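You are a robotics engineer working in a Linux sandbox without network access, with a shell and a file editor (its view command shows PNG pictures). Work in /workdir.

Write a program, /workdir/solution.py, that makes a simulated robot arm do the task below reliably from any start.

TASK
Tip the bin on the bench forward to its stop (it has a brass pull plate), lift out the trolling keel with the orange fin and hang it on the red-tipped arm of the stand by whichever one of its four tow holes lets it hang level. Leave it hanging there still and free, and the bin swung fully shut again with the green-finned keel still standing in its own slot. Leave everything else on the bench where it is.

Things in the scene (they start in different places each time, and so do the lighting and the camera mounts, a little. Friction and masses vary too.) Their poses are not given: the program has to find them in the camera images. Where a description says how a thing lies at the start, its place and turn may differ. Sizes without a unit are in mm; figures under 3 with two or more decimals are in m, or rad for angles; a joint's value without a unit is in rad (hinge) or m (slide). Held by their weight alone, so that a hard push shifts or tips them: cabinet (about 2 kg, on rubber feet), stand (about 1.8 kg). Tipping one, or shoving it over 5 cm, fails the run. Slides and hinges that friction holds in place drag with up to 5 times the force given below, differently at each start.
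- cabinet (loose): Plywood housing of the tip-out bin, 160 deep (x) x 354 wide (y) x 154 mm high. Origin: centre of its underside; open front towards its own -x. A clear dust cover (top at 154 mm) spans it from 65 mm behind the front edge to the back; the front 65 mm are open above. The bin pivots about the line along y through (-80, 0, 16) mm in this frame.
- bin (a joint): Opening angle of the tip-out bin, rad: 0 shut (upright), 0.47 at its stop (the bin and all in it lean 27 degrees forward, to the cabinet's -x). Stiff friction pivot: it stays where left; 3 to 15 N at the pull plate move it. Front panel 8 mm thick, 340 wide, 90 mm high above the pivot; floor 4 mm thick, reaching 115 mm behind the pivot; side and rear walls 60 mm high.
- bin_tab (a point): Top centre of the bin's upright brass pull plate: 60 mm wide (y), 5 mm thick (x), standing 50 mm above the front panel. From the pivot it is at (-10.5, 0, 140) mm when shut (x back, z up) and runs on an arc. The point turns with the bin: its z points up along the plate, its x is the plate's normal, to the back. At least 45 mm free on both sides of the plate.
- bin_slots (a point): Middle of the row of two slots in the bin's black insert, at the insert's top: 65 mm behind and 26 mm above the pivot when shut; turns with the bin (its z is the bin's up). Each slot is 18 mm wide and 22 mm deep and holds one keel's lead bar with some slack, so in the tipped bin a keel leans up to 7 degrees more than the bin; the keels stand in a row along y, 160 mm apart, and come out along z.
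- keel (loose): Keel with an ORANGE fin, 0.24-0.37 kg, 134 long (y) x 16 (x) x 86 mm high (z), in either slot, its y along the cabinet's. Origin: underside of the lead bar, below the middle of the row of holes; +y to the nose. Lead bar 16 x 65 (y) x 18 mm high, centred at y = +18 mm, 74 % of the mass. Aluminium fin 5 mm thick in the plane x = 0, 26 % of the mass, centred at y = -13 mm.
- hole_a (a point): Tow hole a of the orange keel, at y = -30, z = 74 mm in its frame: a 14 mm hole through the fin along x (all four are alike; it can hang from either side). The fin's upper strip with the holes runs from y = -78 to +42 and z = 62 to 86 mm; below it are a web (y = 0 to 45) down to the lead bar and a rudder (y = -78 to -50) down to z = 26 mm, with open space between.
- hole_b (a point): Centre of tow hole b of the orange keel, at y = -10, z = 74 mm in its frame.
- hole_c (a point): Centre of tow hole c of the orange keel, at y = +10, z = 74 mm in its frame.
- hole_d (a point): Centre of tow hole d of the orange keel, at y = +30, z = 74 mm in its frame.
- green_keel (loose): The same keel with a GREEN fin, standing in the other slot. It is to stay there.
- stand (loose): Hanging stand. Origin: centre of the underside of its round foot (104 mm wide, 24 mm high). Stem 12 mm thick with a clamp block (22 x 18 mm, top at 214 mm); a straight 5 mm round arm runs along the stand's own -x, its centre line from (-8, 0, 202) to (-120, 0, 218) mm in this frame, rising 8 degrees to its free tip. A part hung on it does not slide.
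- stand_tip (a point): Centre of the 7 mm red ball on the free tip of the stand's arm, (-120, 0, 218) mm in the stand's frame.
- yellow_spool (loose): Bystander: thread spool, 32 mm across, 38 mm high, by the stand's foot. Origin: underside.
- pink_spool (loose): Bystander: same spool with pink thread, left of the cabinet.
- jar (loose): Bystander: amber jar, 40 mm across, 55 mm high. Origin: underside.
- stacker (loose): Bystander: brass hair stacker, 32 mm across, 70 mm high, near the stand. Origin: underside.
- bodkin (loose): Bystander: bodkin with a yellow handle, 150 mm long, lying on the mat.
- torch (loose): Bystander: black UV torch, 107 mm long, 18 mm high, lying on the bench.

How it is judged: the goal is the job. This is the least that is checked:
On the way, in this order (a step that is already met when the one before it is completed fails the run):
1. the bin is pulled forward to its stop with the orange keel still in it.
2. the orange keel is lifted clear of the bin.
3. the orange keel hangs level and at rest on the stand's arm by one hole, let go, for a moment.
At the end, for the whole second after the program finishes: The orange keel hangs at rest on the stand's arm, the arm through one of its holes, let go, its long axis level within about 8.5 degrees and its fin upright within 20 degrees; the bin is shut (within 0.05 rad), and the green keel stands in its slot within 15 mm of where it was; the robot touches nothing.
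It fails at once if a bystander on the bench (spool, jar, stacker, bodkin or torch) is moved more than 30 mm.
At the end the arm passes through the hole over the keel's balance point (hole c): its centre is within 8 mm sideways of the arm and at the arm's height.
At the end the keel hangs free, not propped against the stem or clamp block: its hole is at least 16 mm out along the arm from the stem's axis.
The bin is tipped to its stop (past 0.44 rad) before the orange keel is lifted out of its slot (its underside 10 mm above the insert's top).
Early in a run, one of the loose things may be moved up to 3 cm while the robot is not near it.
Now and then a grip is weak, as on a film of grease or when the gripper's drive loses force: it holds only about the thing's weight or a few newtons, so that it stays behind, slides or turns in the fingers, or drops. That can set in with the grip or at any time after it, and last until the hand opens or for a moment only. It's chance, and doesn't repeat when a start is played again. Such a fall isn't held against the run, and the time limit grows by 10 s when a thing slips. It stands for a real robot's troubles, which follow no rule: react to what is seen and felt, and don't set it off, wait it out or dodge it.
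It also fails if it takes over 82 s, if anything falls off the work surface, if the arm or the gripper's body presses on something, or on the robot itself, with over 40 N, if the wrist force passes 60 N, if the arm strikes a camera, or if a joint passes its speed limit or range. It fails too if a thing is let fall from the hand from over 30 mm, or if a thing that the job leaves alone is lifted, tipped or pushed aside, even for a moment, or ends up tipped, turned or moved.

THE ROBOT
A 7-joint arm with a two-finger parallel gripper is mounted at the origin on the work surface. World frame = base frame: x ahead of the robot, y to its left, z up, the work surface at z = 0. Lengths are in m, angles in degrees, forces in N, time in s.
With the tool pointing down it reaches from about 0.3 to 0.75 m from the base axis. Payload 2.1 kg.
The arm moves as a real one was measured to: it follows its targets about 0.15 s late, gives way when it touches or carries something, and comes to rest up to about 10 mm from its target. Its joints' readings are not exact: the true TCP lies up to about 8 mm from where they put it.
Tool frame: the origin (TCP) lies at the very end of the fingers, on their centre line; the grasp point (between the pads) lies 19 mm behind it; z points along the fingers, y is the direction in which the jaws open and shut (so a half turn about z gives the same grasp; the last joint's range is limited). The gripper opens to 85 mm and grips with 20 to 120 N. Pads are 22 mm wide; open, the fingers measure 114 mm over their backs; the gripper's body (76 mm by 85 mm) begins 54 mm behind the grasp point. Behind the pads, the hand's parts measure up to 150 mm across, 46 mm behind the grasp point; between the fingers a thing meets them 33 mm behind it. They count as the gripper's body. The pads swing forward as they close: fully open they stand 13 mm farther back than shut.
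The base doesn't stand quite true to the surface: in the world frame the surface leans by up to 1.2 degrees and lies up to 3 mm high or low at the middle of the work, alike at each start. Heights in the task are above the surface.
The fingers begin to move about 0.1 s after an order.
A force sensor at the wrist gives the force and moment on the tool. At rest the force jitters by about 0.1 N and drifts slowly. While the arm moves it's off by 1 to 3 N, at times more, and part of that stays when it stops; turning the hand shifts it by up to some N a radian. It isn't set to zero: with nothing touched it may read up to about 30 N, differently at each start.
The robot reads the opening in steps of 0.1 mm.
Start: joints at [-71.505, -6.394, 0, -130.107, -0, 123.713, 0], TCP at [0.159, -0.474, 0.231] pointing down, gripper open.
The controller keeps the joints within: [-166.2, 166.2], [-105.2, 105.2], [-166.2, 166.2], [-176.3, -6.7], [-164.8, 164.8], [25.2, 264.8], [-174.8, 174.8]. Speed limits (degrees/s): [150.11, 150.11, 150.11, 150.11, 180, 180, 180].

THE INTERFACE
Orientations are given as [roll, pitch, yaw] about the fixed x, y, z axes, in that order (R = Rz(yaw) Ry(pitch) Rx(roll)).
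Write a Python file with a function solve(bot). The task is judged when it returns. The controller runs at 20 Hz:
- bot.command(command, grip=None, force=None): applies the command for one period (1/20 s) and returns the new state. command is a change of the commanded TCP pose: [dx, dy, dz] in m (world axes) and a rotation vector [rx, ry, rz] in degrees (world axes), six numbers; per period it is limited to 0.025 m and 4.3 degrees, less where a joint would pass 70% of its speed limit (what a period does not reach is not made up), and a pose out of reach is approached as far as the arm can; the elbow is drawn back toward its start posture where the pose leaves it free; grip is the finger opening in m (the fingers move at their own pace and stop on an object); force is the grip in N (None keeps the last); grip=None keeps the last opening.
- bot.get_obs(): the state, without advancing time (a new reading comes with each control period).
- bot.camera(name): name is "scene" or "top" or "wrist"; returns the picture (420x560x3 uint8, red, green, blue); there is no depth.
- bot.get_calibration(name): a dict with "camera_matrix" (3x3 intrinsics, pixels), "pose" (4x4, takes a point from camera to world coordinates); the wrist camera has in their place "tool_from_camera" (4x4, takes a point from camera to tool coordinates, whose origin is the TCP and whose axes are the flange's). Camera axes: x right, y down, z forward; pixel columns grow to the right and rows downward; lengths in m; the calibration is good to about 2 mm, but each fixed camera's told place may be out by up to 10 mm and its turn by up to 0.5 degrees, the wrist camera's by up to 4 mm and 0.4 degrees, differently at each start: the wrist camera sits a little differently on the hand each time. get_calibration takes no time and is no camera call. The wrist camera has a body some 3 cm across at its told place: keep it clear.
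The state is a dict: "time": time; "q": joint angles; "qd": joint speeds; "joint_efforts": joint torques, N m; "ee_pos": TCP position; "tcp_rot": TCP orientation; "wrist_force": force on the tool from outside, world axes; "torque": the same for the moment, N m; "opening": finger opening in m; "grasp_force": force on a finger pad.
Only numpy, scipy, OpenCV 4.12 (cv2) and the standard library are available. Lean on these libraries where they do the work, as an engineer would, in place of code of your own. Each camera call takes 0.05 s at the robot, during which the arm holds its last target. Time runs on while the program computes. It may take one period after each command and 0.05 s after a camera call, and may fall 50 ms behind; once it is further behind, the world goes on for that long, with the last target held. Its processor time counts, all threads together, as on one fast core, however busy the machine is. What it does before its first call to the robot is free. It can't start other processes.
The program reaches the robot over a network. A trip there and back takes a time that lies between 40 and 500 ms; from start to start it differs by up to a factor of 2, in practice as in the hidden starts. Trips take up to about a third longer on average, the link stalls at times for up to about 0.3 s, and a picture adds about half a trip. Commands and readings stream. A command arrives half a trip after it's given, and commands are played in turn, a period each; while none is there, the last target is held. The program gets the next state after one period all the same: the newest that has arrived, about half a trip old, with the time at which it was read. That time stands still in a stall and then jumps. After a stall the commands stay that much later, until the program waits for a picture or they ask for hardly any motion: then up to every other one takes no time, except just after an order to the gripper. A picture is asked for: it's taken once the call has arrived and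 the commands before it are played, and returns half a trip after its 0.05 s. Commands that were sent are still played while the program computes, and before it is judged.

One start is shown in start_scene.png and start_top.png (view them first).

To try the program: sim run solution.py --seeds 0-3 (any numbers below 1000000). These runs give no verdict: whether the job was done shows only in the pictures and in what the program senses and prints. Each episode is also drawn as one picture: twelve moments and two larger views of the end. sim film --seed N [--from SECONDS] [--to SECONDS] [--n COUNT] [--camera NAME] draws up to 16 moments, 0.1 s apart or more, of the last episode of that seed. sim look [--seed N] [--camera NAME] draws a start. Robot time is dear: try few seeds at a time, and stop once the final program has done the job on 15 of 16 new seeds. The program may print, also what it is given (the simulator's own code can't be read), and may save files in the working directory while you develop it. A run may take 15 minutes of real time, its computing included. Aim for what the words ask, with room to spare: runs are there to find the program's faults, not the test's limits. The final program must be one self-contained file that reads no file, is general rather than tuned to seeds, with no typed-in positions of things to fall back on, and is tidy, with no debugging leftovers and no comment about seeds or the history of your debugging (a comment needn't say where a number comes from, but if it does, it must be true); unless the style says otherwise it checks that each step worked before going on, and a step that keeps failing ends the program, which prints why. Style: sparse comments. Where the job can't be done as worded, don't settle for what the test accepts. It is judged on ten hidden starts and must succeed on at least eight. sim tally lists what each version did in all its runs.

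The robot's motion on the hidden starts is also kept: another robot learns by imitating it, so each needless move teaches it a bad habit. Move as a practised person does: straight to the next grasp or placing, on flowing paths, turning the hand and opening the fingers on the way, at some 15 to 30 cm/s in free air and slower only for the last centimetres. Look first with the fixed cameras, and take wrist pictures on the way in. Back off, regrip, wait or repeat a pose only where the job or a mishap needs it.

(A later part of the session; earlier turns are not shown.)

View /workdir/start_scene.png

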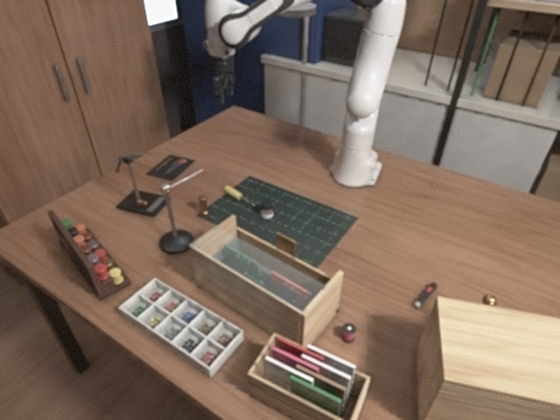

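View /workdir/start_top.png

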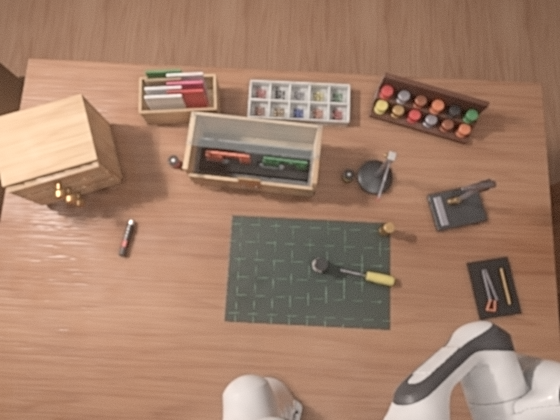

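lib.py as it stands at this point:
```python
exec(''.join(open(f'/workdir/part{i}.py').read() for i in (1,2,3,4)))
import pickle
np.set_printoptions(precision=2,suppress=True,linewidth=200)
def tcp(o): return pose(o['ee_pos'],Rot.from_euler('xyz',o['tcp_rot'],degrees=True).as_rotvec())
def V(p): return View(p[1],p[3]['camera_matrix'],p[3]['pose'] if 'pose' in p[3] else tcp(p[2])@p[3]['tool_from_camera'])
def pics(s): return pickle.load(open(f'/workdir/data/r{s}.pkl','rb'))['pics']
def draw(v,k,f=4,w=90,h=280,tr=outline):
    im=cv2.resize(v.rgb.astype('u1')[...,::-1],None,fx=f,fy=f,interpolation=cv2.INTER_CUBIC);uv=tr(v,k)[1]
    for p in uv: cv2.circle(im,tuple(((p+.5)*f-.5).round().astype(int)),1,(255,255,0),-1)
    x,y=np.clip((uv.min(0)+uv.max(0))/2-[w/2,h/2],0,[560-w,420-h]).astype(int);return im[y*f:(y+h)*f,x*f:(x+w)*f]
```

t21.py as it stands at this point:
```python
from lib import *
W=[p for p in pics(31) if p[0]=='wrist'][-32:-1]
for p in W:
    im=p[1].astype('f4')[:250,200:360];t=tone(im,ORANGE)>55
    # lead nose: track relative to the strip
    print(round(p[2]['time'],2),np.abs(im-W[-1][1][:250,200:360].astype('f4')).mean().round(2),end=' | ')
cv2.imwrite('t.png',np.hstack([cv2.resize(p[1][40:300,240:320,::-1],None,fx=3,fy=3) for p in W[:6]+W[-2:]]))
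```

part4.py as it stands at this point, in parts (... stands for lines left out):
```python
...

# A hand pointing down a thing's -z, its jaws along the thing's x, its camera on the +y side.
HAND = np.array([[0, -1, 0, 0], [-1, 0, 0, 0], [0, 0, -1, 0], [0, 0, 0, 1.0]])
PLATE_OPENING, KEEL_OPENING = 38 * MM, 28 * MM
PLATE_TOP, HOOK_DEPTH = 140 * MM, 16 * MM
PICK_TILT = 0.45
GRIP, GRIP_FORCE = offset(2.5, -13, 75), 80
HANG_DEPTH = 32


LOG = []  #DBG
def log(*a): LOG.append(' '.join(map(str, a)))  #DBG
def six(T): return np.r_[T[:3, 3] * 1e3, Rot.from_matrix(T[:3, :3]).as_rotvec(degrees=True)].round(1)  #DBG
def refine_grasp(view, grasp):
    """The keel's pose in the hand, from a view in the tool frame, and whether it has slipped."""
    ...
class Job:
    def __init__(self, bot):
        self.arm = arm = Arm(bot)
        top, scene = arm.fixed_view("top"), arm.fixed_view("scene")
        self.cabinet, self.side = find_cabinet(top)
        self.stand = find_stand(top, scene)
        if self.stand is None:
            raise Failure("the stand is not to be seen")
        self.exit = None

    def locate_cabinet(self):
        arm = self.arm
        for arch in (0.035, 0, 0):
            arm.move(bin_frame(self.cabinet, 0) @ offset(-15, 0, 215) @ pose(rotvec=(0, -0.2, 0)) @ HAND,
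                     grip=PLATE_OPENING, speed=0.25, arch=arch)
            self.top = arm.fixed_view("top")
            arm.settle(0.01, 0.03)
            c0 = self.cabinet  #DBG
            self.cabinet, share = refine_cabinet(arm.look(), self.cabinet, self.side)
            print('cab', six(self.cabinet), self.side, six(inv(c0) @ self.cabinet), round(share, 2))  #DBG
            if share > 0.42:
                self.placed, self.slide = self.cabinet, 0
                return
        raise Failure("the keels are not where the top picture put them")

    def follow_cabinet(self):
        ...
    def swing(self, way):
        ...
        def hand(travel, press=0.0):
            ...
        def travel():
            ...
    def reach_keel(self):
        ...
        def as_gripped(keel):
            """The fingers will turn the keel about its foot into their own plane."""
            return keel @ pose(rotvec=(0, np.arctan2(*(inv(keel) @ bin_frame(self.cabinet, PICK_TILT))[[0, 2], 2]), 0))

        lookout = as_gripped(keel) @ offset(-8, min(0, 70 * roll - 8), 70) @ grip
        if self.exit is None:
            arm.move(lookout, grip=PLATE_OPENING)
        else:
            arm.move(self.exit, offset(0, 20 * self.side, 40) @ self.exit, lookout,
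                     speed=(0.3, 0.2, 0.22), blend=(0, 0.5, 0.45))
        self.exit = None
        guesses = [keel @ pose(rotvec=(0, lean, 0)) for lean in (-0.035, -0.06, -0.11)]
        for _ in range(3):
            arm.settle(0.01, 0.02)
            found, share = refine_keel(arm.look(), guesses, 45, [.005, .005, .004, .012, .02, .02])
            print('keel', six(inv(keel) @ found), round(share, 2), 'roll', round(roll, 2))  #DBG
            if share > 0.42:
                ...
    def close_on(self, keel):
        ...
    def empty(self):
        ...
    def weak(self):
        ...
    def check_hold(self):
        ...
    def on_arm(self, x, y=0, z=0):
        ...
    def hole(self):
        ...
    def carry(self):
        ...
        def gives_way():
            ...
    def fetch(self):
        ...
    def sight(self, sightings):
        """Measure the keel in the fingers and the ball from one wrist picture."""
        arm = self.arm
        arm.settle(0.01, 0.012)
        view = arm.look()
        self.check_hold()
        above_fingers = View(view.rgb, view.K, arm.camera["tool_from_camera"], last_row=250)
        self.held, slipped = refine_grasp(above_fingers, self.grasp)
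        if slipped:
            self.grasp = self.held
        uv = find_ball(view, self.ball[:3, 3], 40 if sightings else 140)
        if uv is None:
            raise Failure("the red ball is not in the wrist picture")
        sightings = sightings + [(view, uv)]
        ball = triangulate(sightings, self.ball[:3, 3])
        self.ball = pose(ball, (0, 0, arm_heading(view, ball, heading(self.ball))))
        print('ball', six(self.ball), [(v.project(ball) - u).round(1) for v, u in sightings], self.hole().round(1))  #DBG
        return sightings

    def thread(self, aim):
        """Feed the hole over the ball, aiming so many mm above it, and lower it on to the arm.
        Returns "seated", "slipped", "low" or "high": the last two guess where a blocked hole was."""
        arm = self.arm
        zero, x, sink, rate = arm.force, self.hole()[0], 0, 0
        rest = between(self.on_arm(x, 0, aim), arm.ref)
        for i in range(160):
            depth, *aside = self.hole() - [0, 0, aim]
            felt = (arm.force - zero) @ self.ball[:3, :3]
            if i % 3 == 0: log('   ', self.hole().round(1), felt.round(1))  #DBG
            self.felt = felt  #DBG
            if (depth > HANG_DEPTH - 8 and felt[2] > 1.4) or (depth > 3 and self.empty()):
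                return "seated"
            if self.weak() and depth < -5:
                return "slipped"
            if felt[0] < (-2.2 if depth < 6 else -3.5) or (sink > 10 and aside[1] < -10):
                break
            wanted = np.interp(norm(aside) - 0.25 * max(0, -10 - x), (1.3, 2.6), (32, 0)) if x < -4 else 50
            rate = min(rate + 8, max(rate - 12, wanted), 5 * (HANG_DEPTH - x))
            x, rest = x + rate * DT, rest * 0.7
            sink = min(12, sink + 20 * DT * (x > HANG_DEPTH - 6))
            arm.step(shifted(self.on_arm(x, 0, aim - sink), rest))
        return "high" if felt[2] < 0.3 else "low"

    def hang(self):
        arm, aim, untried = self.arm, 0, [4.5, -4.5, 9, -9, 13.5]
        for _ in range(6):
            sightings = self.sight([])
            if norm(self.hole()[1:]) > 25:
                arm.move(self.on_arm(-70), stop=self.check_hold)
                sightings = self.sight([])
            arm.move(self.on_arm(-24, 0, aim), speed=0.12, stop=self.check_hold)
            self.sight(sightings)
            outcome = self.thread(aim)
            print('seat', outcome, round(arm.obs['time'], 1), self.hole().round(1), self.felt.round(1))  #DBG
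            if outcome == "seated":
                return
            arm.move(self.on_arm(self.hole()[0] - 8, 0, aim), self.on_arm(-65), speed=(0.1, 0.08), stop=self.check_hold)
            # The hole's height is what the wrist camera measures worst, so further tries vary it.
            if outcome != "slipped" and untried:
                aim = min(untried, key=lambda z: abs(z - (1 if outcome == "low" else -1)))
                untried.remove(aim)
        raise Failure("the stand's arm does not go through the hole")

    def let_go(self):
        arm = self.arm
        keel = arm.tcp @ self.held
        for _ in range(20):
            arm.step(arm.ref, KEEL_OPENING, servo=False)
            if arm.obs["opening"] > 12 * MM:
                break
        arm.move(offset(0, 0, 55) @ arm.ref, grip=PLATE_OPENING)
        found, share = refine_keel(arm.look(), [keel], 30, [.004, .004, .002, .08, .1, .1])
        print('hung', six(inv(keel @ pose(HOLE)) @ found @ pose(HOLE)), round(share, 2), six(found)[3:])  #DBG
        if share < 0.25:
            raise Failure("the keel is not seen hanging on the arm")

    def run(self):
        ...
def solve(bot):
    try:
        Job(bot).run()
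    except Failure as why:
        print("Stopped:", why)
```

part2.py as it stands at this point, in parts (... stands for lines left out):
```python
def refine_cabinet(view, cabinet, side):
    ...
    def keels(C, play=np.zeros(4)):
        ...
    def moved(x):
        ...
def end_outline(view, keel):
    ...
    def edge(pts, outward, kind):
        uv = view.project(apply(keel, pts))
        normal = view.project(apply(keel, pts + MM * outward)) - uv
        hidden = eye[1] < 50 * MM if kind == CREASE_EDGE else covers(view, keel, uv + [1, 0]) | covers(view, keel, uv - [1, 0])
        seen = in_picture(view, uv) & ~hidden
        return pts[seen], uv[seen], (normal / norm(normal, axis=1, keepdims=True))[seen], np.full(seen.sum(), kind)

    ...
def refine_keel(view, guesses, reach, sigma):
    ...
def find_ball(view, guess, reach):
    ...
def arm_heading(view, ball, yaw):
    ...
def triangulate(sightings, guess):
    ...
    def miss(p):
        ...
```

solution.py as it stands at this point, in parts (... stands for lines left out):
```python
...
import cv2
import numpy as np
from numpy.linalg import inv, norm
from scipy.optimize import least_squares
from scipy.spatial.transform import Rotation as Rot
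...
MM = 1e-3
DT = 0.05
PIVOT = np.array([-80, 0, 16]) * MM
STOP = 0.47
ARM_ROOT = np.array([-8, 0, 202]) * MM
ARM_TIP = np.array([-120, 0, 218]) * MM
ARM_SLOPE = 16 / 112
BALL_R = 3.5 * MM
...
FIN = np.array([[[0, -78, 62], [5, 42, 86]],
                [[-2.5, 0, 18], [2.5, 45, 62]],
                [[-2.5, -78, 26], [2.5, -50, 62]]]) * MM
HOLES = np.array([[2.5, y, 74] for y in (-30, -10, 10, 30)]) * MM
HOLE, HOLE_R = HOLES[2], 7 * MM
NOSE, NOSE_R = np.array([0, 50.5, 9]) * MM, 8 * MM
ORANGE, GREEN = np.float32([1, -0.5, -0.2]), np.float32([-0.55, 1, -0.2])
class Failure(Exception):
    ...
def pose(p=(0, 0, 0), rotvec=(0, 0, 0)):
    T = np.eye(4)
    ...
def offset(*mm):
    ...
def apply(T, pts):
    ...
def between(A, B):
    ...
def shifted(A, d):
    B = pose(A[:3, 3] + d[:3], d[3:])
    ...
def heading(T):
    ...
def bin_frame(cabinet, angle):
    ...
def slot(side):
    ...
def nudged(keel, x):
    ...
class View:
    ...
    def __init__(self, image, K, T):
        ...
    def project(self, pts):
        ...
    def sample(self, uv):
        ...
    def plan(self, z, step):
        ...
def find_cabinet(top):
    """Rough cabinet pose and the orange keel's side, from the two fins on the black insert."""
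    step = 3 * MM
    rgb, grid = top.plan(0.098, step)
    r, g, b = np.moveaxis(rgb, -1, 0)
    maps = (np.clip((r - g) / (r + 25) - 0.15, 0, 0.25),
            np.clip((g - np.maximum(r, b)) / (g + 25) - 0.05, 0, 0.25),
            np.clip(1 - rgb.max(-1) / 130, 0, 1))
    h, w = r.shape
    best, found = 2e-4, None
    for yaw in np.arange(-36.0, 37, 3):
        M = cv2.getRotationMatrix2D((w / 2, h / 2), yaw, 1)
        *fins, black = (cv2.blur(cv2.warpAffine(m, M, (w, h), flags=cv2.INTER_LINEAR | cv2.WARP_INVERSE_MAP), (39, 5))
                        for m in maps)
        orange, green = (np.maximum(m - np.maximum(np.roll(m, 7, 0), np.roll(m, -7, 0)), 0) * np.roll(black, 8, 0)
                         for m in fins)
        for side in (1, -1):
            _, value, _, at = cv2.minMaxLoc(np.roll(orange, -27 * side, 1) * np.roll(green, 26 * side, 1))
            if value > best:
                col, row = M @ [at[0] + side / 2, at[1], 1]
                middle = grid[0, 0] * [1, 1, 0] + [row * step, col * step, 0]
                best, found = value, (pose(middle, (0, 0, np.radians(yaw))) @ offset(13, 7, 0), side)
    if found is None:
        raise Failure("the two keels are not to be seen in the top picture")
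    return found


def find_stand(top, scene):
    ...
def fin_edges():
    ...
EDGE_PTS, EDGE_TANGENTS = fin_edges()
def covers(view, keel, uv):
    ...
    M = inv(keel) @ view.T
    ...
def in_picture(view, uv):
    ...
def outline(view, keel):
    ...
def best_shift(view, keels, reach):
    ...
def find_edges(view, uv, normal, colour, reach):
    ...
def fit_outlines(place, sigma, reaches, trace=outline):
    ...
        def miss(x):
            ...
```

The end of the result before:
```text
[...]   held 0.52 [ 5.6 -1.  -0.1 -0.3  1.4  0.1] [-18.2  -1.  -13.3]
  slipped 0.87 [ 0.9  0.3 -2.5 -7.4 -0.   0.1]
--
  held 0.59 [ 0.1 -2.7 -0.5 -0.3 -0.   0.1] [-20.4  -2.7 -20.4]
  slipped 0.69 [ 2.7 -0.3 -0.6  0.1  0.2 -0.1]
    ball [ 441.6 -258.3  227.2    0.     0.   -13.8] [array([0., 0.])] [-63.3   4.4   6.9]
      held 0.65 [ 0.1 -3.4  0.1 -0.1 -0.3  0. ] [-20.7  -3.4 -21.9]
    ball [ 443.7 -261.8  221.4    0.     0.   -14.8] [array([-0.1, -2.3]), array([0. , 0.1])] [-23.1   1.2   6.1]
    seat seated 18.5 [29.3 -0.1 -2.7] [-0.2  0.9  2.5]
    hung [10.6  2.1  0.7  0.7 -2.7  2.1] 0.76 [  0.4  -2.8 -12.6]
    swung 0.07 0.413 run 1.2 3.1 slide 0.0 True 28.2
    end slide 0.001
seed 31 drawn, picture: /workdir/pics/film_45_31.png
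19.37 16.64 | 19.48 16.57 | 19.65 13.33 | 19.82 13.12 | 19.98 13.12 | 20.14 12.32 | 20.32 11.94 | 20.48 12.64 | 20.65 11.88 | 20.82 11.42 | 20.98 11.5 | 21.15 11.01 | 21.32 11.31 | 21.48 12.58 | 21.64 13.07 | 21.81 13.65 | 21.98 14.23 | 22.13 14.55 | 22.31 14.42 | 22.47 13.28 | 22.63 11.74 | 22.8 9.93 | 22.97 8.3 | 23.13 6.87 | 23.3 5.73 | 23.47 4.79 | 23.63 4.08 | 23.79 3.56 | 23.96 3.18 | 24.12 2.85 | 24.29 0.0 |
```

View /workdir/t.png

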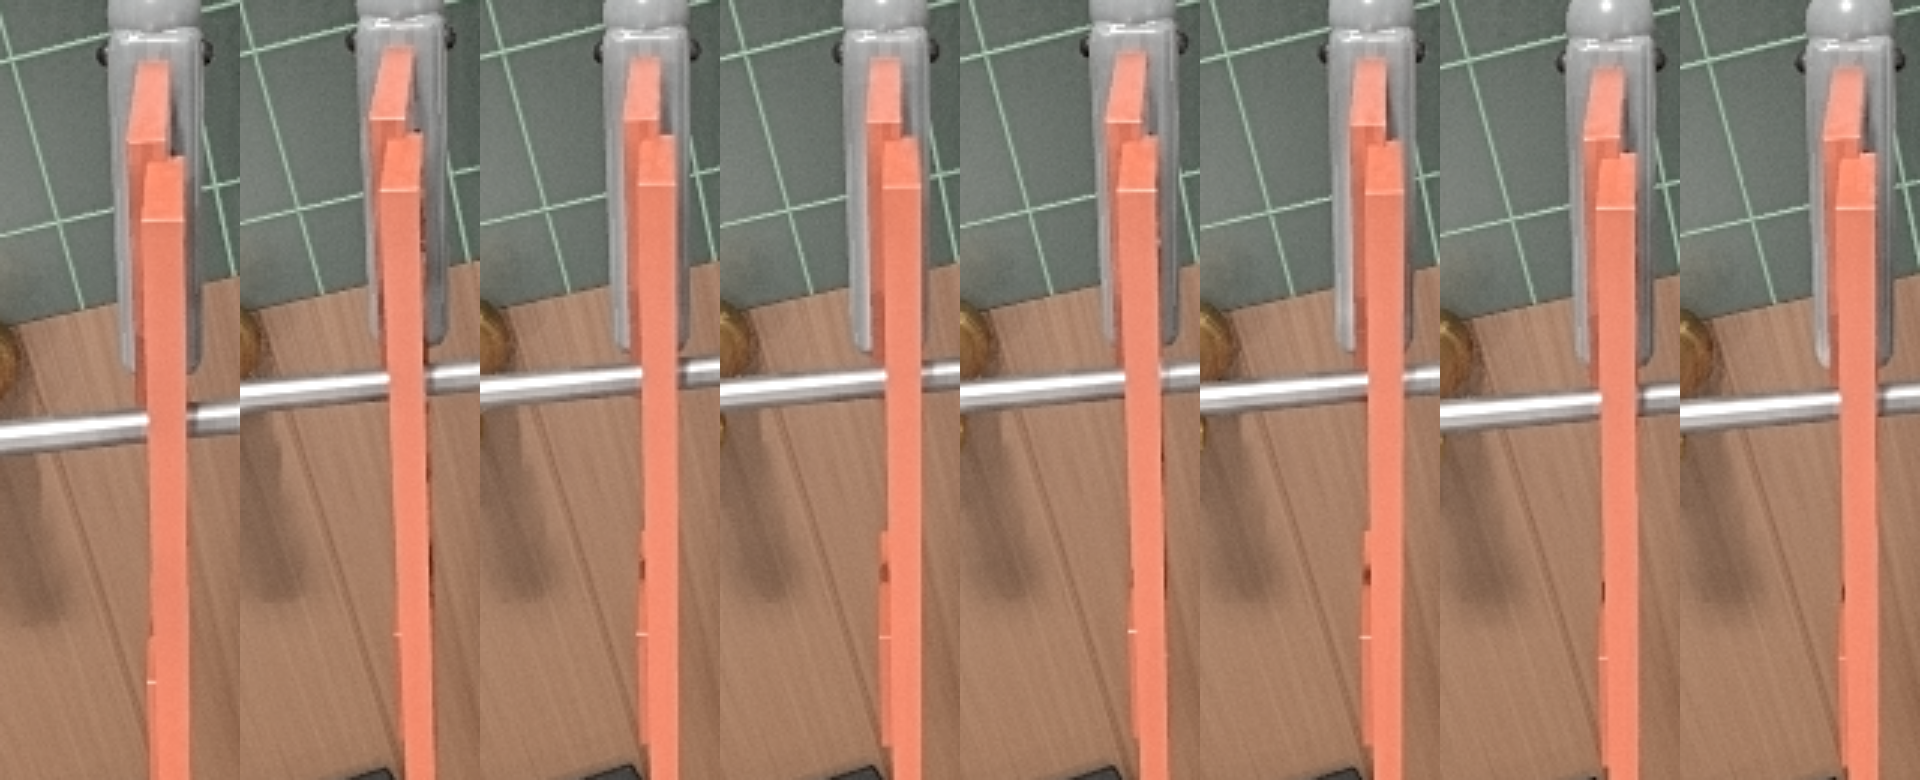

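```bash
cd /workdir && cat > t21.py <<'E'
from lib import *
import sys
W=[p for p in pics(int(sys.argv[1])) if p[0]=='wrist'][-32:-1]
p=W[0];v=V(p)
k=pose([.4437,-.2618,.2214],(0,0,np.radians(-14.8)))@offset(30,0,-9)@pose(-HOLE)
for p in W:
    v=V(p);k2,sh=refine_keel(v,[k],35,[.004,.004,.002,.03,.05,.05])
    e=Rot.from_matrix(k2[:3,:3]).as_euler('xyz',degrees=True)
    if sh>.6:k=k2
    print(round(p[2]['time'],2),e.round(1),round(sh,2))
E
python3 t21.py 31
```

```text
19.37 [  1.4  -2.6 -12.7] 0.7
19.48 [  0.9  -4.  -11.8] 0.84
19.65 [ -0.8  -2.8 -12.6] 0.74
19.82 [ -0.6  -2.1 -12.7] 0.78
19.98 [  0.5  -3.9 -11.6] 0.8
20.14 [ -0.   -2.7 -12.8] 0.75
20.32 [ -0.9  -2.5 -13. ] 0.74
20.48 [  0.2  -3.9 -11.7] 0.78
20.65 [  0.3  -2.7 -12.3] 0.69
20.82 [ -0.6  -2.6 -12.8] 0.73
20.98 [ -0.2  -3.6 -12.3] 0.78
21.15 [  0.1  -2.8 -12.5] 0.8
21.32 [ -0.3  -2.7 -12.4] 0.69
21.48 [ -0.4  -3.2 -12.4] 0.78
21.64 [ -0.1  -2.8 -12.6] 0.76
21.81 [ -0.2  -2.9 -12.4] 0.73
21.98 [ -0.1  -3.1 -12.3] 0.8
22.13 [ -0.1  -2.9 -12.5] 0.83
22.31 [ -0.1  -2.9 -12.5] 0.81
22.47 [ -0.2  -2.9 -12.4] 0.79
22.63 [ -0.2  -2.9 -12.4] 0.78
22.8 [ -0.1  -2.9 -12.5] 0.85
22.97 [ -0.   -3.  -12.5] 0.85
23.13 [ -0.   -3.  -12.4] 0.78
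23.3 [ -0.2  -3.  -12.4] 0.75
23.47 [ -0.2  -3.1 -12.4] 0.76
23.63 [ -0.2  -3.1 -12.4] 0.77
23.79 [ -0.2  -3.1 -12.4] 0.79
23.96 [ -0.1  -3.1 -12.4] 0.79
24.12 [ -0.1  -3.  -12.4] 0.81
24.29 [ -0.1  -3.1 -12.4] 0.88
```

```bash
cd /workdir && cat > t22.py <<'E'
from lib import *
import sys
rows=[]
for s in map(int,sys.argv[1:]):
    T=[V(p) for p in pics(s) if p[0]=='top'];C,side=find_cabinet(T[0])
    x,y=np.meshgrid(np.arange(-130,30),np.arange(-190,191),indexing='ij');g=apply(C,np.stack([x,y,0*x+105],-1)*MM)
    a,b=(v.sample(v.project(g)) for v in(T[0],T[-1]))
    im=np.vstack([a,b]).astype('u1')[...,::-1].copy();cv2.putText(im,str(s),(5,20),0,.7,(255,255,255),2);rows.append(im)
    pr=[np.clip(v[60:150,190-80*side-40:190-80*side+50]@GREEN,0,60).mean(1) for v in(a,b)]
    print(s,'green fin moved',[round(float((p**2*np.arange(90)).sum()/(p**2).sum()),1) for p in pr])
while len(rows)%4: rows.append(rows[0]*0)
cv2.imwrite('t.png',np.vstack([np.hstack(rows[i:i+4]) for i in range(0,len(rows),4)]))
E
python3 t22.py 20 21 22 23 24 25 26 27 28 29 30 31
```

View /workdir/t.png

```text
20 green fin moved [57.0, 54.9]
21 green fin moved [55.3, 51.5]
22 green fin moved [54.5, 53.1]
23 green fin moved [58.3, 55.0]
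24 green fin moved [56.0, 58.6]
25 green fin moved [54.9, 58.0]
26 green fin moved [58.4, 57.4]
27 green fin moved [57.4, 42.6]
28 green fin moved [56.3, 55.3]
29 green fin moved [56.7, 47.0]
30 green fin moved [56.7, 54.1]
31 green fin moved [57.5, 73.8]
```

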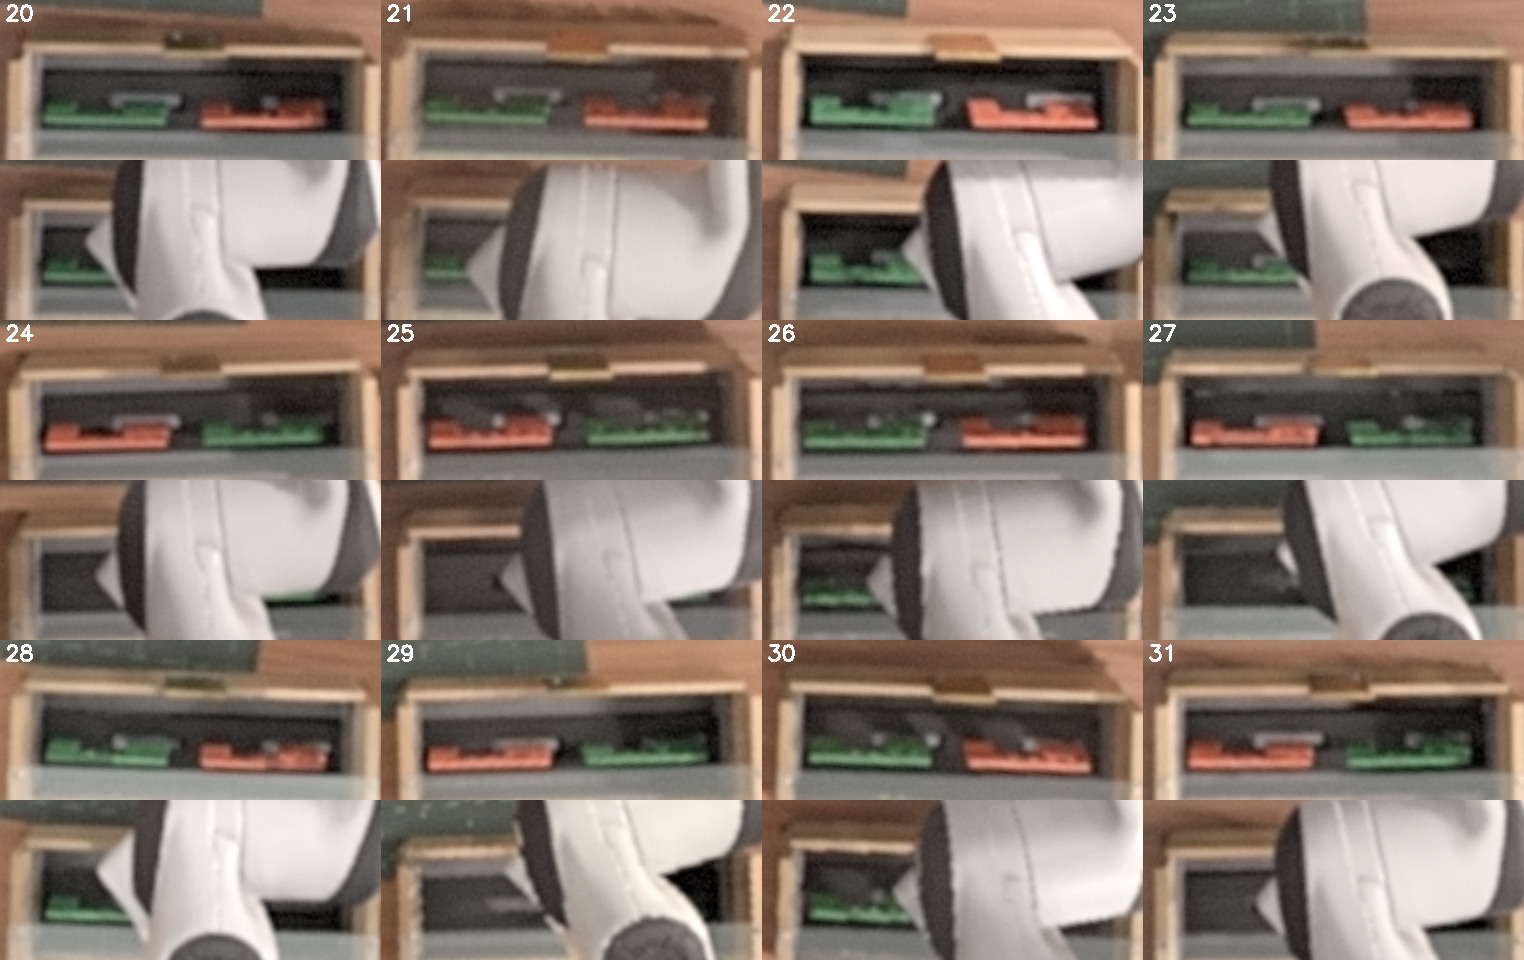

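```bash
cd /workdir && sed -i 's/@ offset(13, 7, 0), side)/@ offset(27, 6, 0), side)/' part1.py && sed -i 's/offset(-15, 0, 215)/offset(-27, 0, 215)/' part4.py && cat > extra_move.py <<'E'

_fc=find_cabinet
def find_cabinet(top):
    C,s=_fc(top);a=np.radians(ANG)
    return C@pose((.032*np.cos(a),.032*np.sin(a),0),(0,0,.06*np.sign(np.sin(2*a+.1)))),s
def run(self): self.locate_cabinet()
Job.run=run
E
for sa in "20 0" "24 90" "22 180" "27 270" "21 90" "25 225"; do set -- $sa; (cat part1.py part2.py part3.py part4.py extra_move.py; echo "ANG=$2") > dev2.py; sim run dev2.py --seeds $1 | grep -e cab -e Stop; done
```

```text
    cab [ 6.16e+02  4.94e+01  8.60e+00 -8.00e-01 -2.00e-01  1.20e+00] 1 [-33.8   5.6   8.6  -0.8  -0.1  -5.2] 0.82
    cab [ 6.232e+02  6.450e+01  8.900e+00  1.000e-01 -1.000e-01 -2.700e+00] -1 [  6.7 -41.6   8.9   0.1  -0.1   0.7] 0.43
    cab [ 6.037e+02  1.815e+02  5.400e+00 -3.000e-01 -2.000e-01  4.800e+00] 1 [32.8  6.7  5.4 -0.4 -0.2 -4.6] 0.78
    cab [ 5.776e+02  1.356e+02  2.300e+00 -0.000e+00 -2.000e-01 -4.100e+00] -1 [-4.5 40.9  2.3  0.  -0.2  2.3] 0.74
    cab [ 6.856e+02  1.170e+02  1.110e+01 -7.000e-01 -2.000e-01  1.260e+01] 1 [-15.4 -40.4  11.1  -0.8  -0.1   1.1] 0.63
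    cab [ 6.312e+02  7.200e+01  5.700e+00 -4.000e-01 -1.000e-01 -2.500e+00] -1 [27.9 23.4  5.7 -0.4 -0.1 -3. ] 0.65
```

```bash
cd /workdir && python3 - <<'E'
p=open('part4.py').read()
p=p.replace("for arch in (0.035, 0, 0):","for arch, enough in ((0.035, 0.54), (0, 0.48), (0, 0.42)):").replace("""            if share > 0.42:
                self.placed""","""            if share > enough:
                self.placed""")
p=p.replace("""        if slipped:
            self.grasp = self.held
""","""        if slipped:
            print("The keel has slipped in the fingers; allowing for it.")
            self.grasp = self.held
""")
p=p.replace("""            arm.move(self.on_arm(self.hole()[0] - 8, 0, aim), self""","""            print(f"Threading stopped ({outcome}); trying again.")
            arm.move(self.on_arm(self.hole()[0] - 8, 0, aim), self""")
p=p.replace("""        if share < 0.25:
            raise Failure("the keel is not seen hanging on the arm")
""","""        if share < 0.25 or abs(found[2, 1]) > 0.2:
            raise Failure("the keel is not seen hanging level on the arm")
""")
p=p.replace("""        Job(bot).run()
""","""        Job(bot).run()
        print("Done: the keel hangs on the stand and the bin is shut.")
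""")
p=p.replace("""        for i in range(160):
            depth""","""        for _ in range(160):
            depth""").replace("            if i % 3 == 0: log('   ', self.hole()","            log('   ', self.hole()")
p=p.replace("""        self.exit = None

    def locate""","""        self.exit = None  # where the finger comes free of the plate

    def locate""")
p=p.replace("HANG_DEPTH = 32\n","HANG_DEPTH = 32  # mm along the arm from the ball\n")
open('part4.py','w').write(p)
E
cat part1.py part2.py part3.py part4.py | grep -v '#DBG' > solution.py; python3 -m pyflakes solution.py 2>&1 | head; awk 'length>125{print FILENAME": "FNR": "length}' solution.py; wc -l solution.py; sed -n '/^# -* the job/,$p' solution.py
```

```text
solution.py: 322: 127
808 solution.py
# ---------------------------------------------------------------- the job

# A hand pointing down a thing's -z, its jaws along the thing's x, its camera on the +y side.
HAND = np.array([[0, -1, 0, 0], [-1, 0, 0, 0], [0, 0, -1, 0], [0, 0, 0, 1.0]])
PLATE_OPENING, KEEL_OPENING = 38 * MM, 28 * MM
PLATE_TOP, HOOK_DEPTH = 140 * MM, 16 * MM
PICK_TILT = 0.45
GRIP, GRIP_FORCE = offset(2.5, -13, 75), 80
HANG_DEPTH = 32  # mm along the arm from the ball


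def refine_grasp(view, grasp):
    """The keel's pose in the hand, from a view in the tool frame, and whether it has slipped."""
    found, share = refine_keel(view, [grasp], 15, [.003, .003, .0015, .02, .012, .012])
    moved = between(grasp @ pose(HOLE), found @ pose(HOLE))
    if share > 0.6 and (np.abs(moved[[0, 2, 4]]) < [3.5 * MM, 2.5 * MM, 0.045]).all():
        return found, False
    # A slipping keel is either held back by its slot or swings nose down, sinking more the farther it turns.
    slips = [(0, drop) for drop in (5, 10, 15)] + [(turn, 12 * turn) for turn in np.arange(0.04, 0.7, 0.06)]
    slips += [(turn, 12 * turn + 7) for turn in np.arange(0.25, 0.7, 0.06)]
    guesses = [offset(0, 0, drop) @ grasp @ GRIP @ pose(rotvec=(-turn, 0, 0)) @ inv(GRIP) for turn, drop in slips]
    other, other_share = refine_keel(view, guesses, 15, [.003, .003, .0012, .03, .012, .012])
    if max(share, other_share) < 0.4:
        raise Failure("cannot make out how the keel lies in the fingers")
    return (other, True) if other_share > share + 0.15 else (found, False)


class Job:
    def __init__(self, bot):
        self.arm = arm = Arm(bot)
        top, scene = arm.fixed_view("top"), arm.fixed_view("scene")
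        self.cabinet, self.side = find_cabinet(top)
        self.stand = find_stand(top, scene)
        if self.stand is None:
            raise Failure("the stand is not to be seen")
        self.exit = None  # where the finger comes free of the plate

    def locate_cabinet(self):
        arm = self.arm
        for arch, enough in ((0.035, 0.54), (0, 0.48), (0, 0.42)):
            arm.move(bin_frame(self.cabinet, 0) @ offset(-27, 0, 215) @ pose(rotvec=(0, -0.2, 0)) @ HAND,
                     grip=PLATE_OPENING, speed=0.25, arch=arch)
            self.top = arm.fixed_view("top")
            arm.settle(0.01, 0.03)
            self.cabinet, share = refine_cabinet(arm.look(), self.cabinet, self.side)
            if share > enough:
                self.placed, self.slide = self.cabinet, 0
                return
        raise Failure("the keels are not where the top picture put them")

    def follow_cabinet(self):
        """Update the cabinet's pose in case it has slid. Returns the change."""
        slide = cabinet_slide(self.top, self.arm.fixed_view("top"), self.placed)
        if slide is None:
            return 0
        if abs(slide) > 42 * MM:
            raise Failure("the bin's pivot is so stiff that the cabinet slides instead")
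        change, self.slide, self.cabinet = slide - self.slide, slide, self.placed @ pose((slide, 0, 0))
        return change

    def swing(self, way):
        """Drive the plate with one open finger to the end of its travel: way is +1 to open, -1 to shut."""
        arm = self.arm
        start, tilt = (0, 0.2) if way > 0 else (STOP, 0.03)
        face, pad = (-10.5 + 2.5 * way) * MM, np.array([0, -way * PLATE_OPENING / 2, 0])

        def hand(travel, press=0.0):
            angle = start + way * travel
            tip = face + way * HOOK_DEPTH * max(0, way * (tilt - angle)), 0, PLATE_TOP - HOOK_DEPTH - press
            return bin_frame(self.cabinet, angle) @ pose(tip, (0, angle - tilt, 0)) @ HAND @ pose(-pad)

        def travel():
            """How far the pad's face has driven the plate."""
            x, _, z = apply(inv(bin_frame(self.cabinet, 0)) @ arm.tcp, pad - np.arange(40)[:, None] * [0, 0, MM]).T
            radius = np.hypot(x, z)
            return np.max(way * (np.arctan2(-x, z) + face / radius - start)[radius <= max(PLATE_TOP, radius[0])])

        arm.move(hand(-0.1, -0.05), hand(-0.1), speed=(0.24, 0.13), grip=PLATE_OPENING)
        arm.settle(0.01, 0.05)
        s, rate, zero, history, checked = -0.1, 0, arm.force, [], 12
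        done, resistance, press, touch = travel(), 0, 0, 0
        for i in range(200):
            rate = min(rate + 0.1, np.interp(done, (0.05, 0.1, 0.22, 0.36), (0.42 - 0.08 * way, 0.5, 0.5, 0.18)))
            s += rate * DT
            # Leaning on the plate keeps the cabinet from sliding.
            lean = np.interp(start + way * done, (0.1, 0.42), (1, 0.5) if way > 0 else (0.5, 0))
            press += 0.6 * (lean * (np.interp(s, (-0.04, 0.15), (0, 11)) + 0.6 * np.clip(resistance, 0, 15)) * MM - press)
            arm.step(hand(s, press), servo=False)
            done = travel()
            if resistance < 3:
                touch = min(done, 0.07)
            normal = bin_frame(self.cabinet, start + way * done)[:3, 0]
            resistance, speed = way * (arm.force - zero) @ normal, -way * arm.velocity[:3] @ normal
            history.append((done, resistance))
            running = [f for d, f in history if done - 0.2 < d < done - 0.03]
            # A stiff pivot hides the stop, as the cabinet gives way first: then the travel since the touch tells.
            stalled = done > STOP - 0.08 and running and resistance > np.median(running) + 2.5 and speed < 0.008
            if stalled or done > touch + STOP + 0.015 or (resistance > 8.5 and i > checked + 16):
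                slid = -way * self.follow_cabinet() / PLATE_TOP if resistance > 6 else 0
                s, done, checked = s - slid, travel(), i
                if done > touch + STOP - (0.025 if slid > 0.015 else 0) or (stalled and slid < 0.015):
                    break
            if resistance > 26:
                raise Failure("the bin is jammed")
        else:
            raise Failure("the bin does not reach the end of its travel")
        self.exit = hand(min(done, STOP + 0.05) - 0.09)

    def reach_keel(self):
        """Put the open fingers around the orange keel's strip, beside its balance hole. Returns the keel's pose."""
        arm = self.arm
        keel = bin_frame(self.cabinet, STOP) @ slot(self.side)
        # Rolling the hand in the fin's plane keeps the wrist from lining up with the forearm.
        bearing = np.arctan2(keel[1, 3], keel[0, 3]) - heading(self.cabinet)
        roll = max(0, np.interp(norm(keel[:2, 3]), (0.56, 0.7), (0.36, 0.2)) - 0.39 * abs(np.sin(bearing)))
        roll = np.copysign(roll, bearing)
        self.grip = grip = GRIP @ pose(rotvec=(-roll, 0, 0)) @ offset(0, 0, -13) @ HAND

        def as_gripped(keel):
            """The fingers will turn the keel about its foot into their own plane."""
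            return keel @ pose(rotvec=(0, np.arctan2(*(inv(keel) @ bin_frame(self.cabinet, PICK_TILT))[[0, 2], 2]), 0))

        lookout = as_gripped(keel) @ offset(-8, min(0, 70 * roll - 8), 70) @ grip
        if self.exit is None:
            arm.move(lookout, grip=PLATE_OPENING)
        else:
            arm.move(self.exit, offset(0, 20 * self.side, 40) @ self.exit, lookout,
                     speed=(0.3, 0.2, 0.22), blend=(0, 0.5, 0.45))
        self.exit = None
        guesses = [keel @ pose(rotvec=(0, lean, 0)) for lean in (-0.035, -0.06, -0.11)]
        for _ in range(3):
            arm.settle(0.01, 0.02)
            found, share = refine_keel(arm.look(), guesses, 45, [.005, .005, .004, .012, .02, .02])
            if share > 0.42:
                break
        else:
            raise Failure("the orange keel is not standing in its slot in the tipped bin")
        keel = as_gripped(found)
        arm.move(keel @ offset(0, 0, 35) @ grip, keel @ grip, speed=(0.15, 0.11), blend=0.7, grip=KEEL_OPENING)
        arm.settle(0.004, 0.025, 0.4)
        return keel

    def close_on(self, keel):
        """Grip the keel, and meanwhile check whether the stand has been moved."""
        arm = self.arm
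        arm.step(arm.ref, 0, GRIP_FORCE)
        stand = find_stand(arm.fixed_view("top"), arm.fixed_view("scene"))
        if stand is not None and norm((stand - self.stand)[:3, 3]) < 0.06:
            self.stand = stand
        opening = arm.fingers(0, GRIP_FORCE)
        planned = inv(self.grip)
        self.held = self.grasp = shifted(planned, between(planned, inv(arm.tcp) @ keel) * [1, 0, 1, 0, 1, 0])
        return 1.5 * MM < opening < 7 * MM

    def empty(self):
        return self.arm.obs["opening"] < 1.5 * MM

    def weak(self):
        return self.arm.obs["grasp_force"] < 0.5 * GRIP_FORCE

    def check_hold(self):
        if self.empty():
            raise Failure("the keel has fallen out of the fingers, and cannot be picked up from where it lies")

    def on_arm(self, x, y=0, z=0):
        """The hand pose that puts the hole x mm along the stand's arm from the ball, and (y, z) mm off it."""
        return self.ball @ offset(x, y, z - ARM_SLOPE * x) @ pose(-HOLE) @ inv(self.held)

    def hole(self):
        """Where the hole is, in the terms of on_arm."""
        x, y, z = apply(inv(self.ball) @ self.arm.tcp @ self.held, HOLE) / MM
        return np.array([x, y, z + ARM_SLOPE * x])

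    def carry(self):
        """Lift the keel out and bring it before the ball. Returns False if the grip gives way at the slot."""
        arm, start = self.arm, self.arm.ref

        def gives_way():
            risen = norm(between(start, arm.ref)[:3])
            if risen > 0.09:
                self.check_hold()
            return self.empty() or (self.weak() and risen < 0.04)

        self.ball = pose((0, 0, self.cabinet[2, 3])) @ self.stand @ pose(ARM_TIP)
        out = pose(bin_frame(self.cabinet, STOP)[:3, 2] * 0.06) @ arm.tcp
        above = self.cabinet @ offset(-85, 75 * self.side + 11, 180) @ inv(self.held)
        return arm.move(out, above, self.on_arm(-75, 80, 25), self.on_arm(-75, 0, 4),
                        speed=(0.12, 0.22, 0.26, 0.2), blend=(0, 0.55, 0.4, 0.7), stop=gives_way)

    def fetch(self):
        arm = self.arm
        keel = self.reach_keel()
        for _ in range(4):
            gripped = self.close_on(keel)
            if gripped and self.carry():
                return
            print("The grip did not hold; gripping again.")
            zero = arm.force
            if gripped and arm.move(keel @ self.grip, speed=0.1, stop=lambda: self.empty() or norm(arm.force - zero) > 12):
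                arm.fingers(KEEL_OPENING)
                arm.settle(0.004, 0.025, 0.4)
            else:
                arm.fingers(PLATE_OPENING)
                keel = self.reach_keel()
        raise Failure("the keel keeps slipping out of the fingers")

    def sight(self, sightings):
        """Measure the keel in the fingers and the ball from one wrist picture."""
        arm = self.arm
        arm.settle(0.01, 0.012)
        view = arm.look()
        self.check_hold()
        above_fingers = View(view.rgb, view.K, arm.camera["tool_from_camera"], last_row=250)
        self.held, slipped = refine_grasp(above_fingers, self.grasp)
        if slipped:
            print("The keel has slipped in the fingers; allowing for it.")
            self.grasp = self.held
        uv = find_ball(view, self.ball[:3, 3], 40 if sightings else 140)
        if uv is None:
            raise Failure("the red ball is not in the wrist picture")
        sightings = sightings + [(view, uv)]
        ball = triangulate(sightings, self.ball[:3, 3])
        self.ball = pose(ball, (0, 0, arm_heading(view, ball, heading(self.ball))))
        return sightings

    def thread(self, aim):
        """Feed the hole over the ball, aiming so many mm above it, and lower it on to the arm.
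        Returns "seated", "slipped", "low" or "high": the last two guess where a blocked hole was."""
        arm = self.arm
        zero, x, sink, rate = arm.force, self.hole()[0], 0, 0
        rest = between(self.on_arm(x, 0, aim), arm.ref)
        for _ in range(160):
            depth, *aside = self.hole() - [0, 0, aim]
            felt = (arm.force - zero) @ self.ball[:3, :3]
            if (depth > HANG_DEPTH - 8 and felt[2] > 1.4) or (depth > 3 and self.empty()):
                return "seated"
            if self.weak() and depth < -5:
                return "slipped"
            if felt[0] < (-2.2 if depth < 6 else -3.5) or (sink > 10 and aside[1] < -10):
                break
            wanted = np.interp(norm(aside) - 0.25 * max(0, -10 - x), (1.3, 2.6), (32, 0)) if x < -4 else 50
            rate = min(rate + 8, max(rate - 12, wanted), 5 * (HANG_DEPTH - x))
            x, rest = x + rate * DT, rest * 0.7
            sink = min(12, sink + 20 * DT * (x > HANG_DEPTH - 6))
            arm.step(shifted(self.on_arm(x, 0, aim - sink), rest))
        return "high" if felt[2] < 0.3 else "low"

    def hang(self):
        arm, aim, untried = self.arm, 0, [4.5, -4.5, 9, -9, 13.5]
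        for _ in range(6):
            sightings = self.sight([])
            if norm(self.hole()[1:]) > 25:
                arm.move(self.on_arm(-70), stop=self.check_hold)
                sightings = self.sight([])
            arm.move(self.on_arm(-24, 0, aim), speed=0.12, stop=self.check_hold)
            self.sight(sightings)
            outcome = self.thread(aim)
            if outcome == "seated":
                return
            print(f"Threading stopped ({outcome}); trying again.")
            arm.move(self.on_arm(self.hole()[0] - 8, 0, aim), self.on_arm(-65), speed=(0.1, 0.08), stop=self.check_hold)
            # The hole's height is what the wrist camera measures worst, so further tries vary it.
            if outcome != "slipped" and untried:
                aim = min(untried, key=lambda z: abs(z - (1 if outcome == "low" else -1)))
                untried.remove(aim)
        raise Failure("the stand's arm does not go through the hole")

    def let_go(self):
        arm = self.arm
        keel = arm.tcp @ self.held
        for _ in range(20):
            arm.step(arm.ref, KEEL_OPENING, servo=False)
            if arm.obs["opening"] > 12 * MM:
                break
        arm.move(offset(0, 0, 55) @ arm.ref, grip=PLATE_OPENING)
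        found, share = refine_keel(arm.look(), [keel], 30, [.004, .004, .002, .08, .1, .1])
        if share < 0.25 or abs(found[2, 1]) > 0.2:
            raise Failure("the keel is not seen hanging level on the arm")

    def run(self):
        self.locate_cabinet()
        self.swing(+1)
        self.fetch()
        self.hang()
        self.let_go()
        self.swing(-1)
        self.arm.move(self.exit, offset(0, 0, 65) @ self.exit, speed=(0.3, 0.18))


def solve(bot):
    try:
        Job(bot).run()
        print("Done: the keel hangs on the stand and the bin is shut.")
    except Failure as why:
        print("Stopped:", why)
```

```bash
cd /workdir && python3 - <<'E'
p=open('part2.py').read()
p=p.replace('''        hidden = eye[1] < 50 * MM if kind == CREASE_EDGE else covers(view, keel, uv + [1, 0]) | covers(view, keel, uv - [1, 0])
''','''        if kind == CREASE_EDGE:
            hidden = eye[1] < 50 * MM
        else:
            hidden = covers(view, keel, uv + [1, 0]) | covers(view, keel, uv - [1, 0])
''')
open('part2.py','w').write(p)
E
cat part1.py part2.py part3.py part4.py | grep -v '#DBG' > solution.py; sim run solution.py --seeds 100-107
```

```text
seed 100: ran (25.97 s, 0.05 s of it while the program computed)
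  peaks (forces smoothed over 0.04 s; joint_speed as a share of its limit): {'wrist_N': 17.55, 'joint_speed': 0.34}
  printed:
    Done: the keel hangs on the stand and the bin is shut.
seed 101: ran (28.77 s, 0.31 s of it while the program computed)
  peaks (forces smoothed over 0.04 s; joint_speed as a share of its limit): {'wrist_N': 16.79, 'joint_speed': 0.5}
  printed:
    The keel has slipped in the fingers; allowing for it.
    Threading stopped (high); trying again.
    Done: the keel hangs on the stand and the bin is shut.
seed 102: ran (25.39 s)
  peaks (forces smoothed over 0.04 s; joint_speed as a share of its limit): {'wrist_N': 17.28, 'joint_speed': 0.38}
  printed:
    Done: the keel hangs on the stand and the bin is shut.
seed 103: ran (27.45 s)
  peaks (forces smoothed over 0.04 s; joint_speed as a share of its limit): {'wrist_N': 18.01, 'joint_speed': 0.44}
  printed:
    Done: the keel hangs on the stand and the bin is shut.
seed 104: ran (26.89 s, 0.15 s of it while the program computed)
  peaks (forces smoothed over 0.04 s; joint_speed as a share of its limit): {'wrist_N': 16.93, 'joint_speed': 0.42}
  printed:
    Done: the keel hangs on the stand and the bin is shut.
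seed 105: ran (28.12 s, 0.1 s of it while the program computed)
  peaks (forces smoothed over 0.04 s; joint_speed as a share of its limit): {'wrist_N': 17.28, 'joint_speed': 0.33}
  printed:
    Done: the keel hangs on the stand and the bin is shut.
seed 106: ran (27.16 s, 0.42 s of it while the program computed)
  peaks (forces smoothed over 0.04 s; joint_speed as a share of its limit): {'wrist_N': 17.06, 'joint_speed': 0.46}
  printed:
    The keel has slipped in the fingers; allowing for it.
    Done: the keel hangs on the stand and the bin is shut.
seed 107: ran (25.97 s, 0.39 s of it while the program computed)
  peaks (forces smoothed over 0.04 s; joint_speed as a share of its limit): {'wrist_N': 17.42, 'joint_speed': 0.46}
  printed:
    The keel has slipped in the fingers; allowing for it.
    Done: the keel hangs on the stand and the bin is shut.
seed 100 drawn, picture: /workdir/pics/film_59_100.png
seed 101 drawn, picture: /workdir/pics/film_59_101.png
seed 102 drawn, picture: /workdir/pics/film_59_102.png
seed 103 drawn, picture: /workdir/pics/film_59_103.png
seed 104 drawn, picture: /workdir/pics/film_59_104.png
seed 105 drawn, picture: /workdir/pics/film_59_105.png
seed 106 drawn, picture: /workdir/pics/film_59_106.png
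seed 107 drawn, picture: /workdir/pics/film_59_107.png
8 run
```

View /workdir/pics/film_59_101.png

```bash
cd /workdir && sim tally | tail -12; python3 -c "
import cv2;print(cv2.imread('pics/film_59_101.png').shape)"
```

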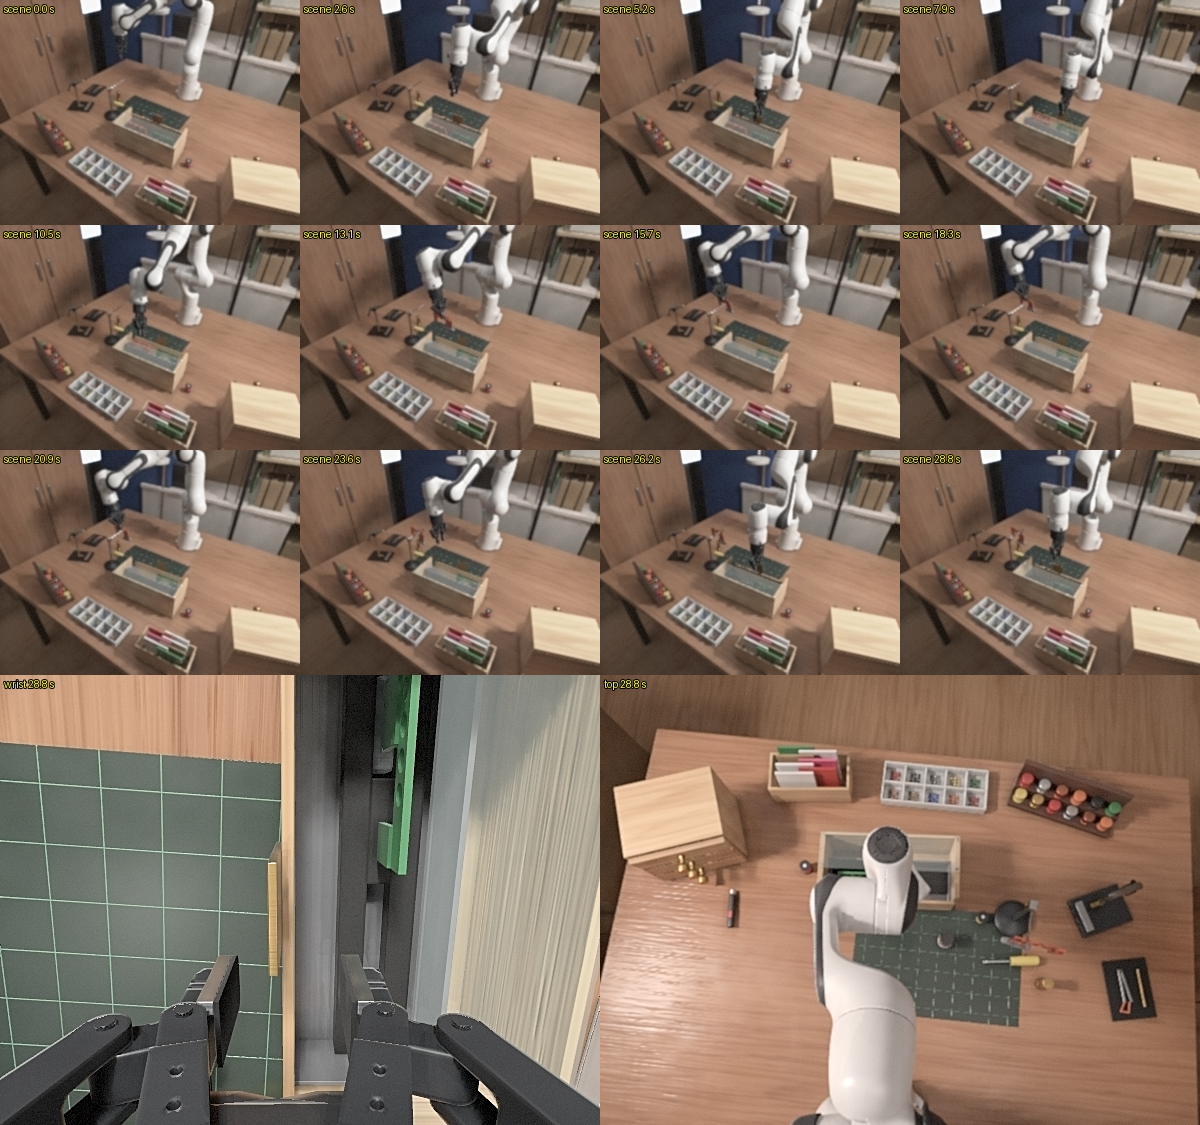

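```text
version 6, dev.py: 1 runs, on seeds 2; peak wrist force 19 N, highest fall 0 mm, largest shift of a thing to be left alone 16 mm
version 7, dev.py: 4 runs, on seeds 0-1,3,10; peak wrist force 17 N, highest fall 0 mm, largest shift of a thing to be left alone 54 mm
version 8, dev.py: 6 runs, on seeds 0-1,4-7; peak wrist force 20 N, highest fall 0 mm, largest shift of a thing to be left alone 4 mm
version 9, dev.py: 8 runs, on seeds 1,20-26; peak wrist force 19 N, highest fall 0 mm, largest shift of a thing to be left alone 4 mm
version 10, dev.py: 6 runs, on seeds 22,24,27-30; peak wrist force 19 N, highest fall 0 mm, largest shift of a thing to be left alone 4 mm
version 11, dev.py: 1 runs, on seeds 31; peak wrist force 17 N, highest fall 0 mm, largest shift of a thing to be left alone 1 mm
version 12, dev2.py: 1 runs, on seeds 20; peak wrist force 1 N, highest fall 0 mm, largest shift of a thing to be left alone 0 mm
version 13, dev2.py: 2 runs, on seeds 21,24; peak wrist force 1 N, highest fall 0 mm, largest shift of a thing to be left alone 0 mm
version 14, dev2.py: 1 runs, on seeds 22; peak wrist force 1 N, highest fall 0 mm, largest shift of a thing to be left alone 0 mm
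version 15, dev2.py: 1 runs, on seeds 27; peak wrist force 1 N, highest fall 0 mm, largest shift of a thing to be left alone 0 mm
version 16, dev2.py: 1 runs, on seeds 25; peak wrist force 1 N, highest fall 0 mm, largest shift of a thing to be left alone 0 mm
version 17, solution.py as it stands: 8 runs, on seeds 100-107; peak wrist force 18 N, highest fall 0 mm, largest shift of a thing to be left alone 12 mm
(1125, 1200, 3)
```

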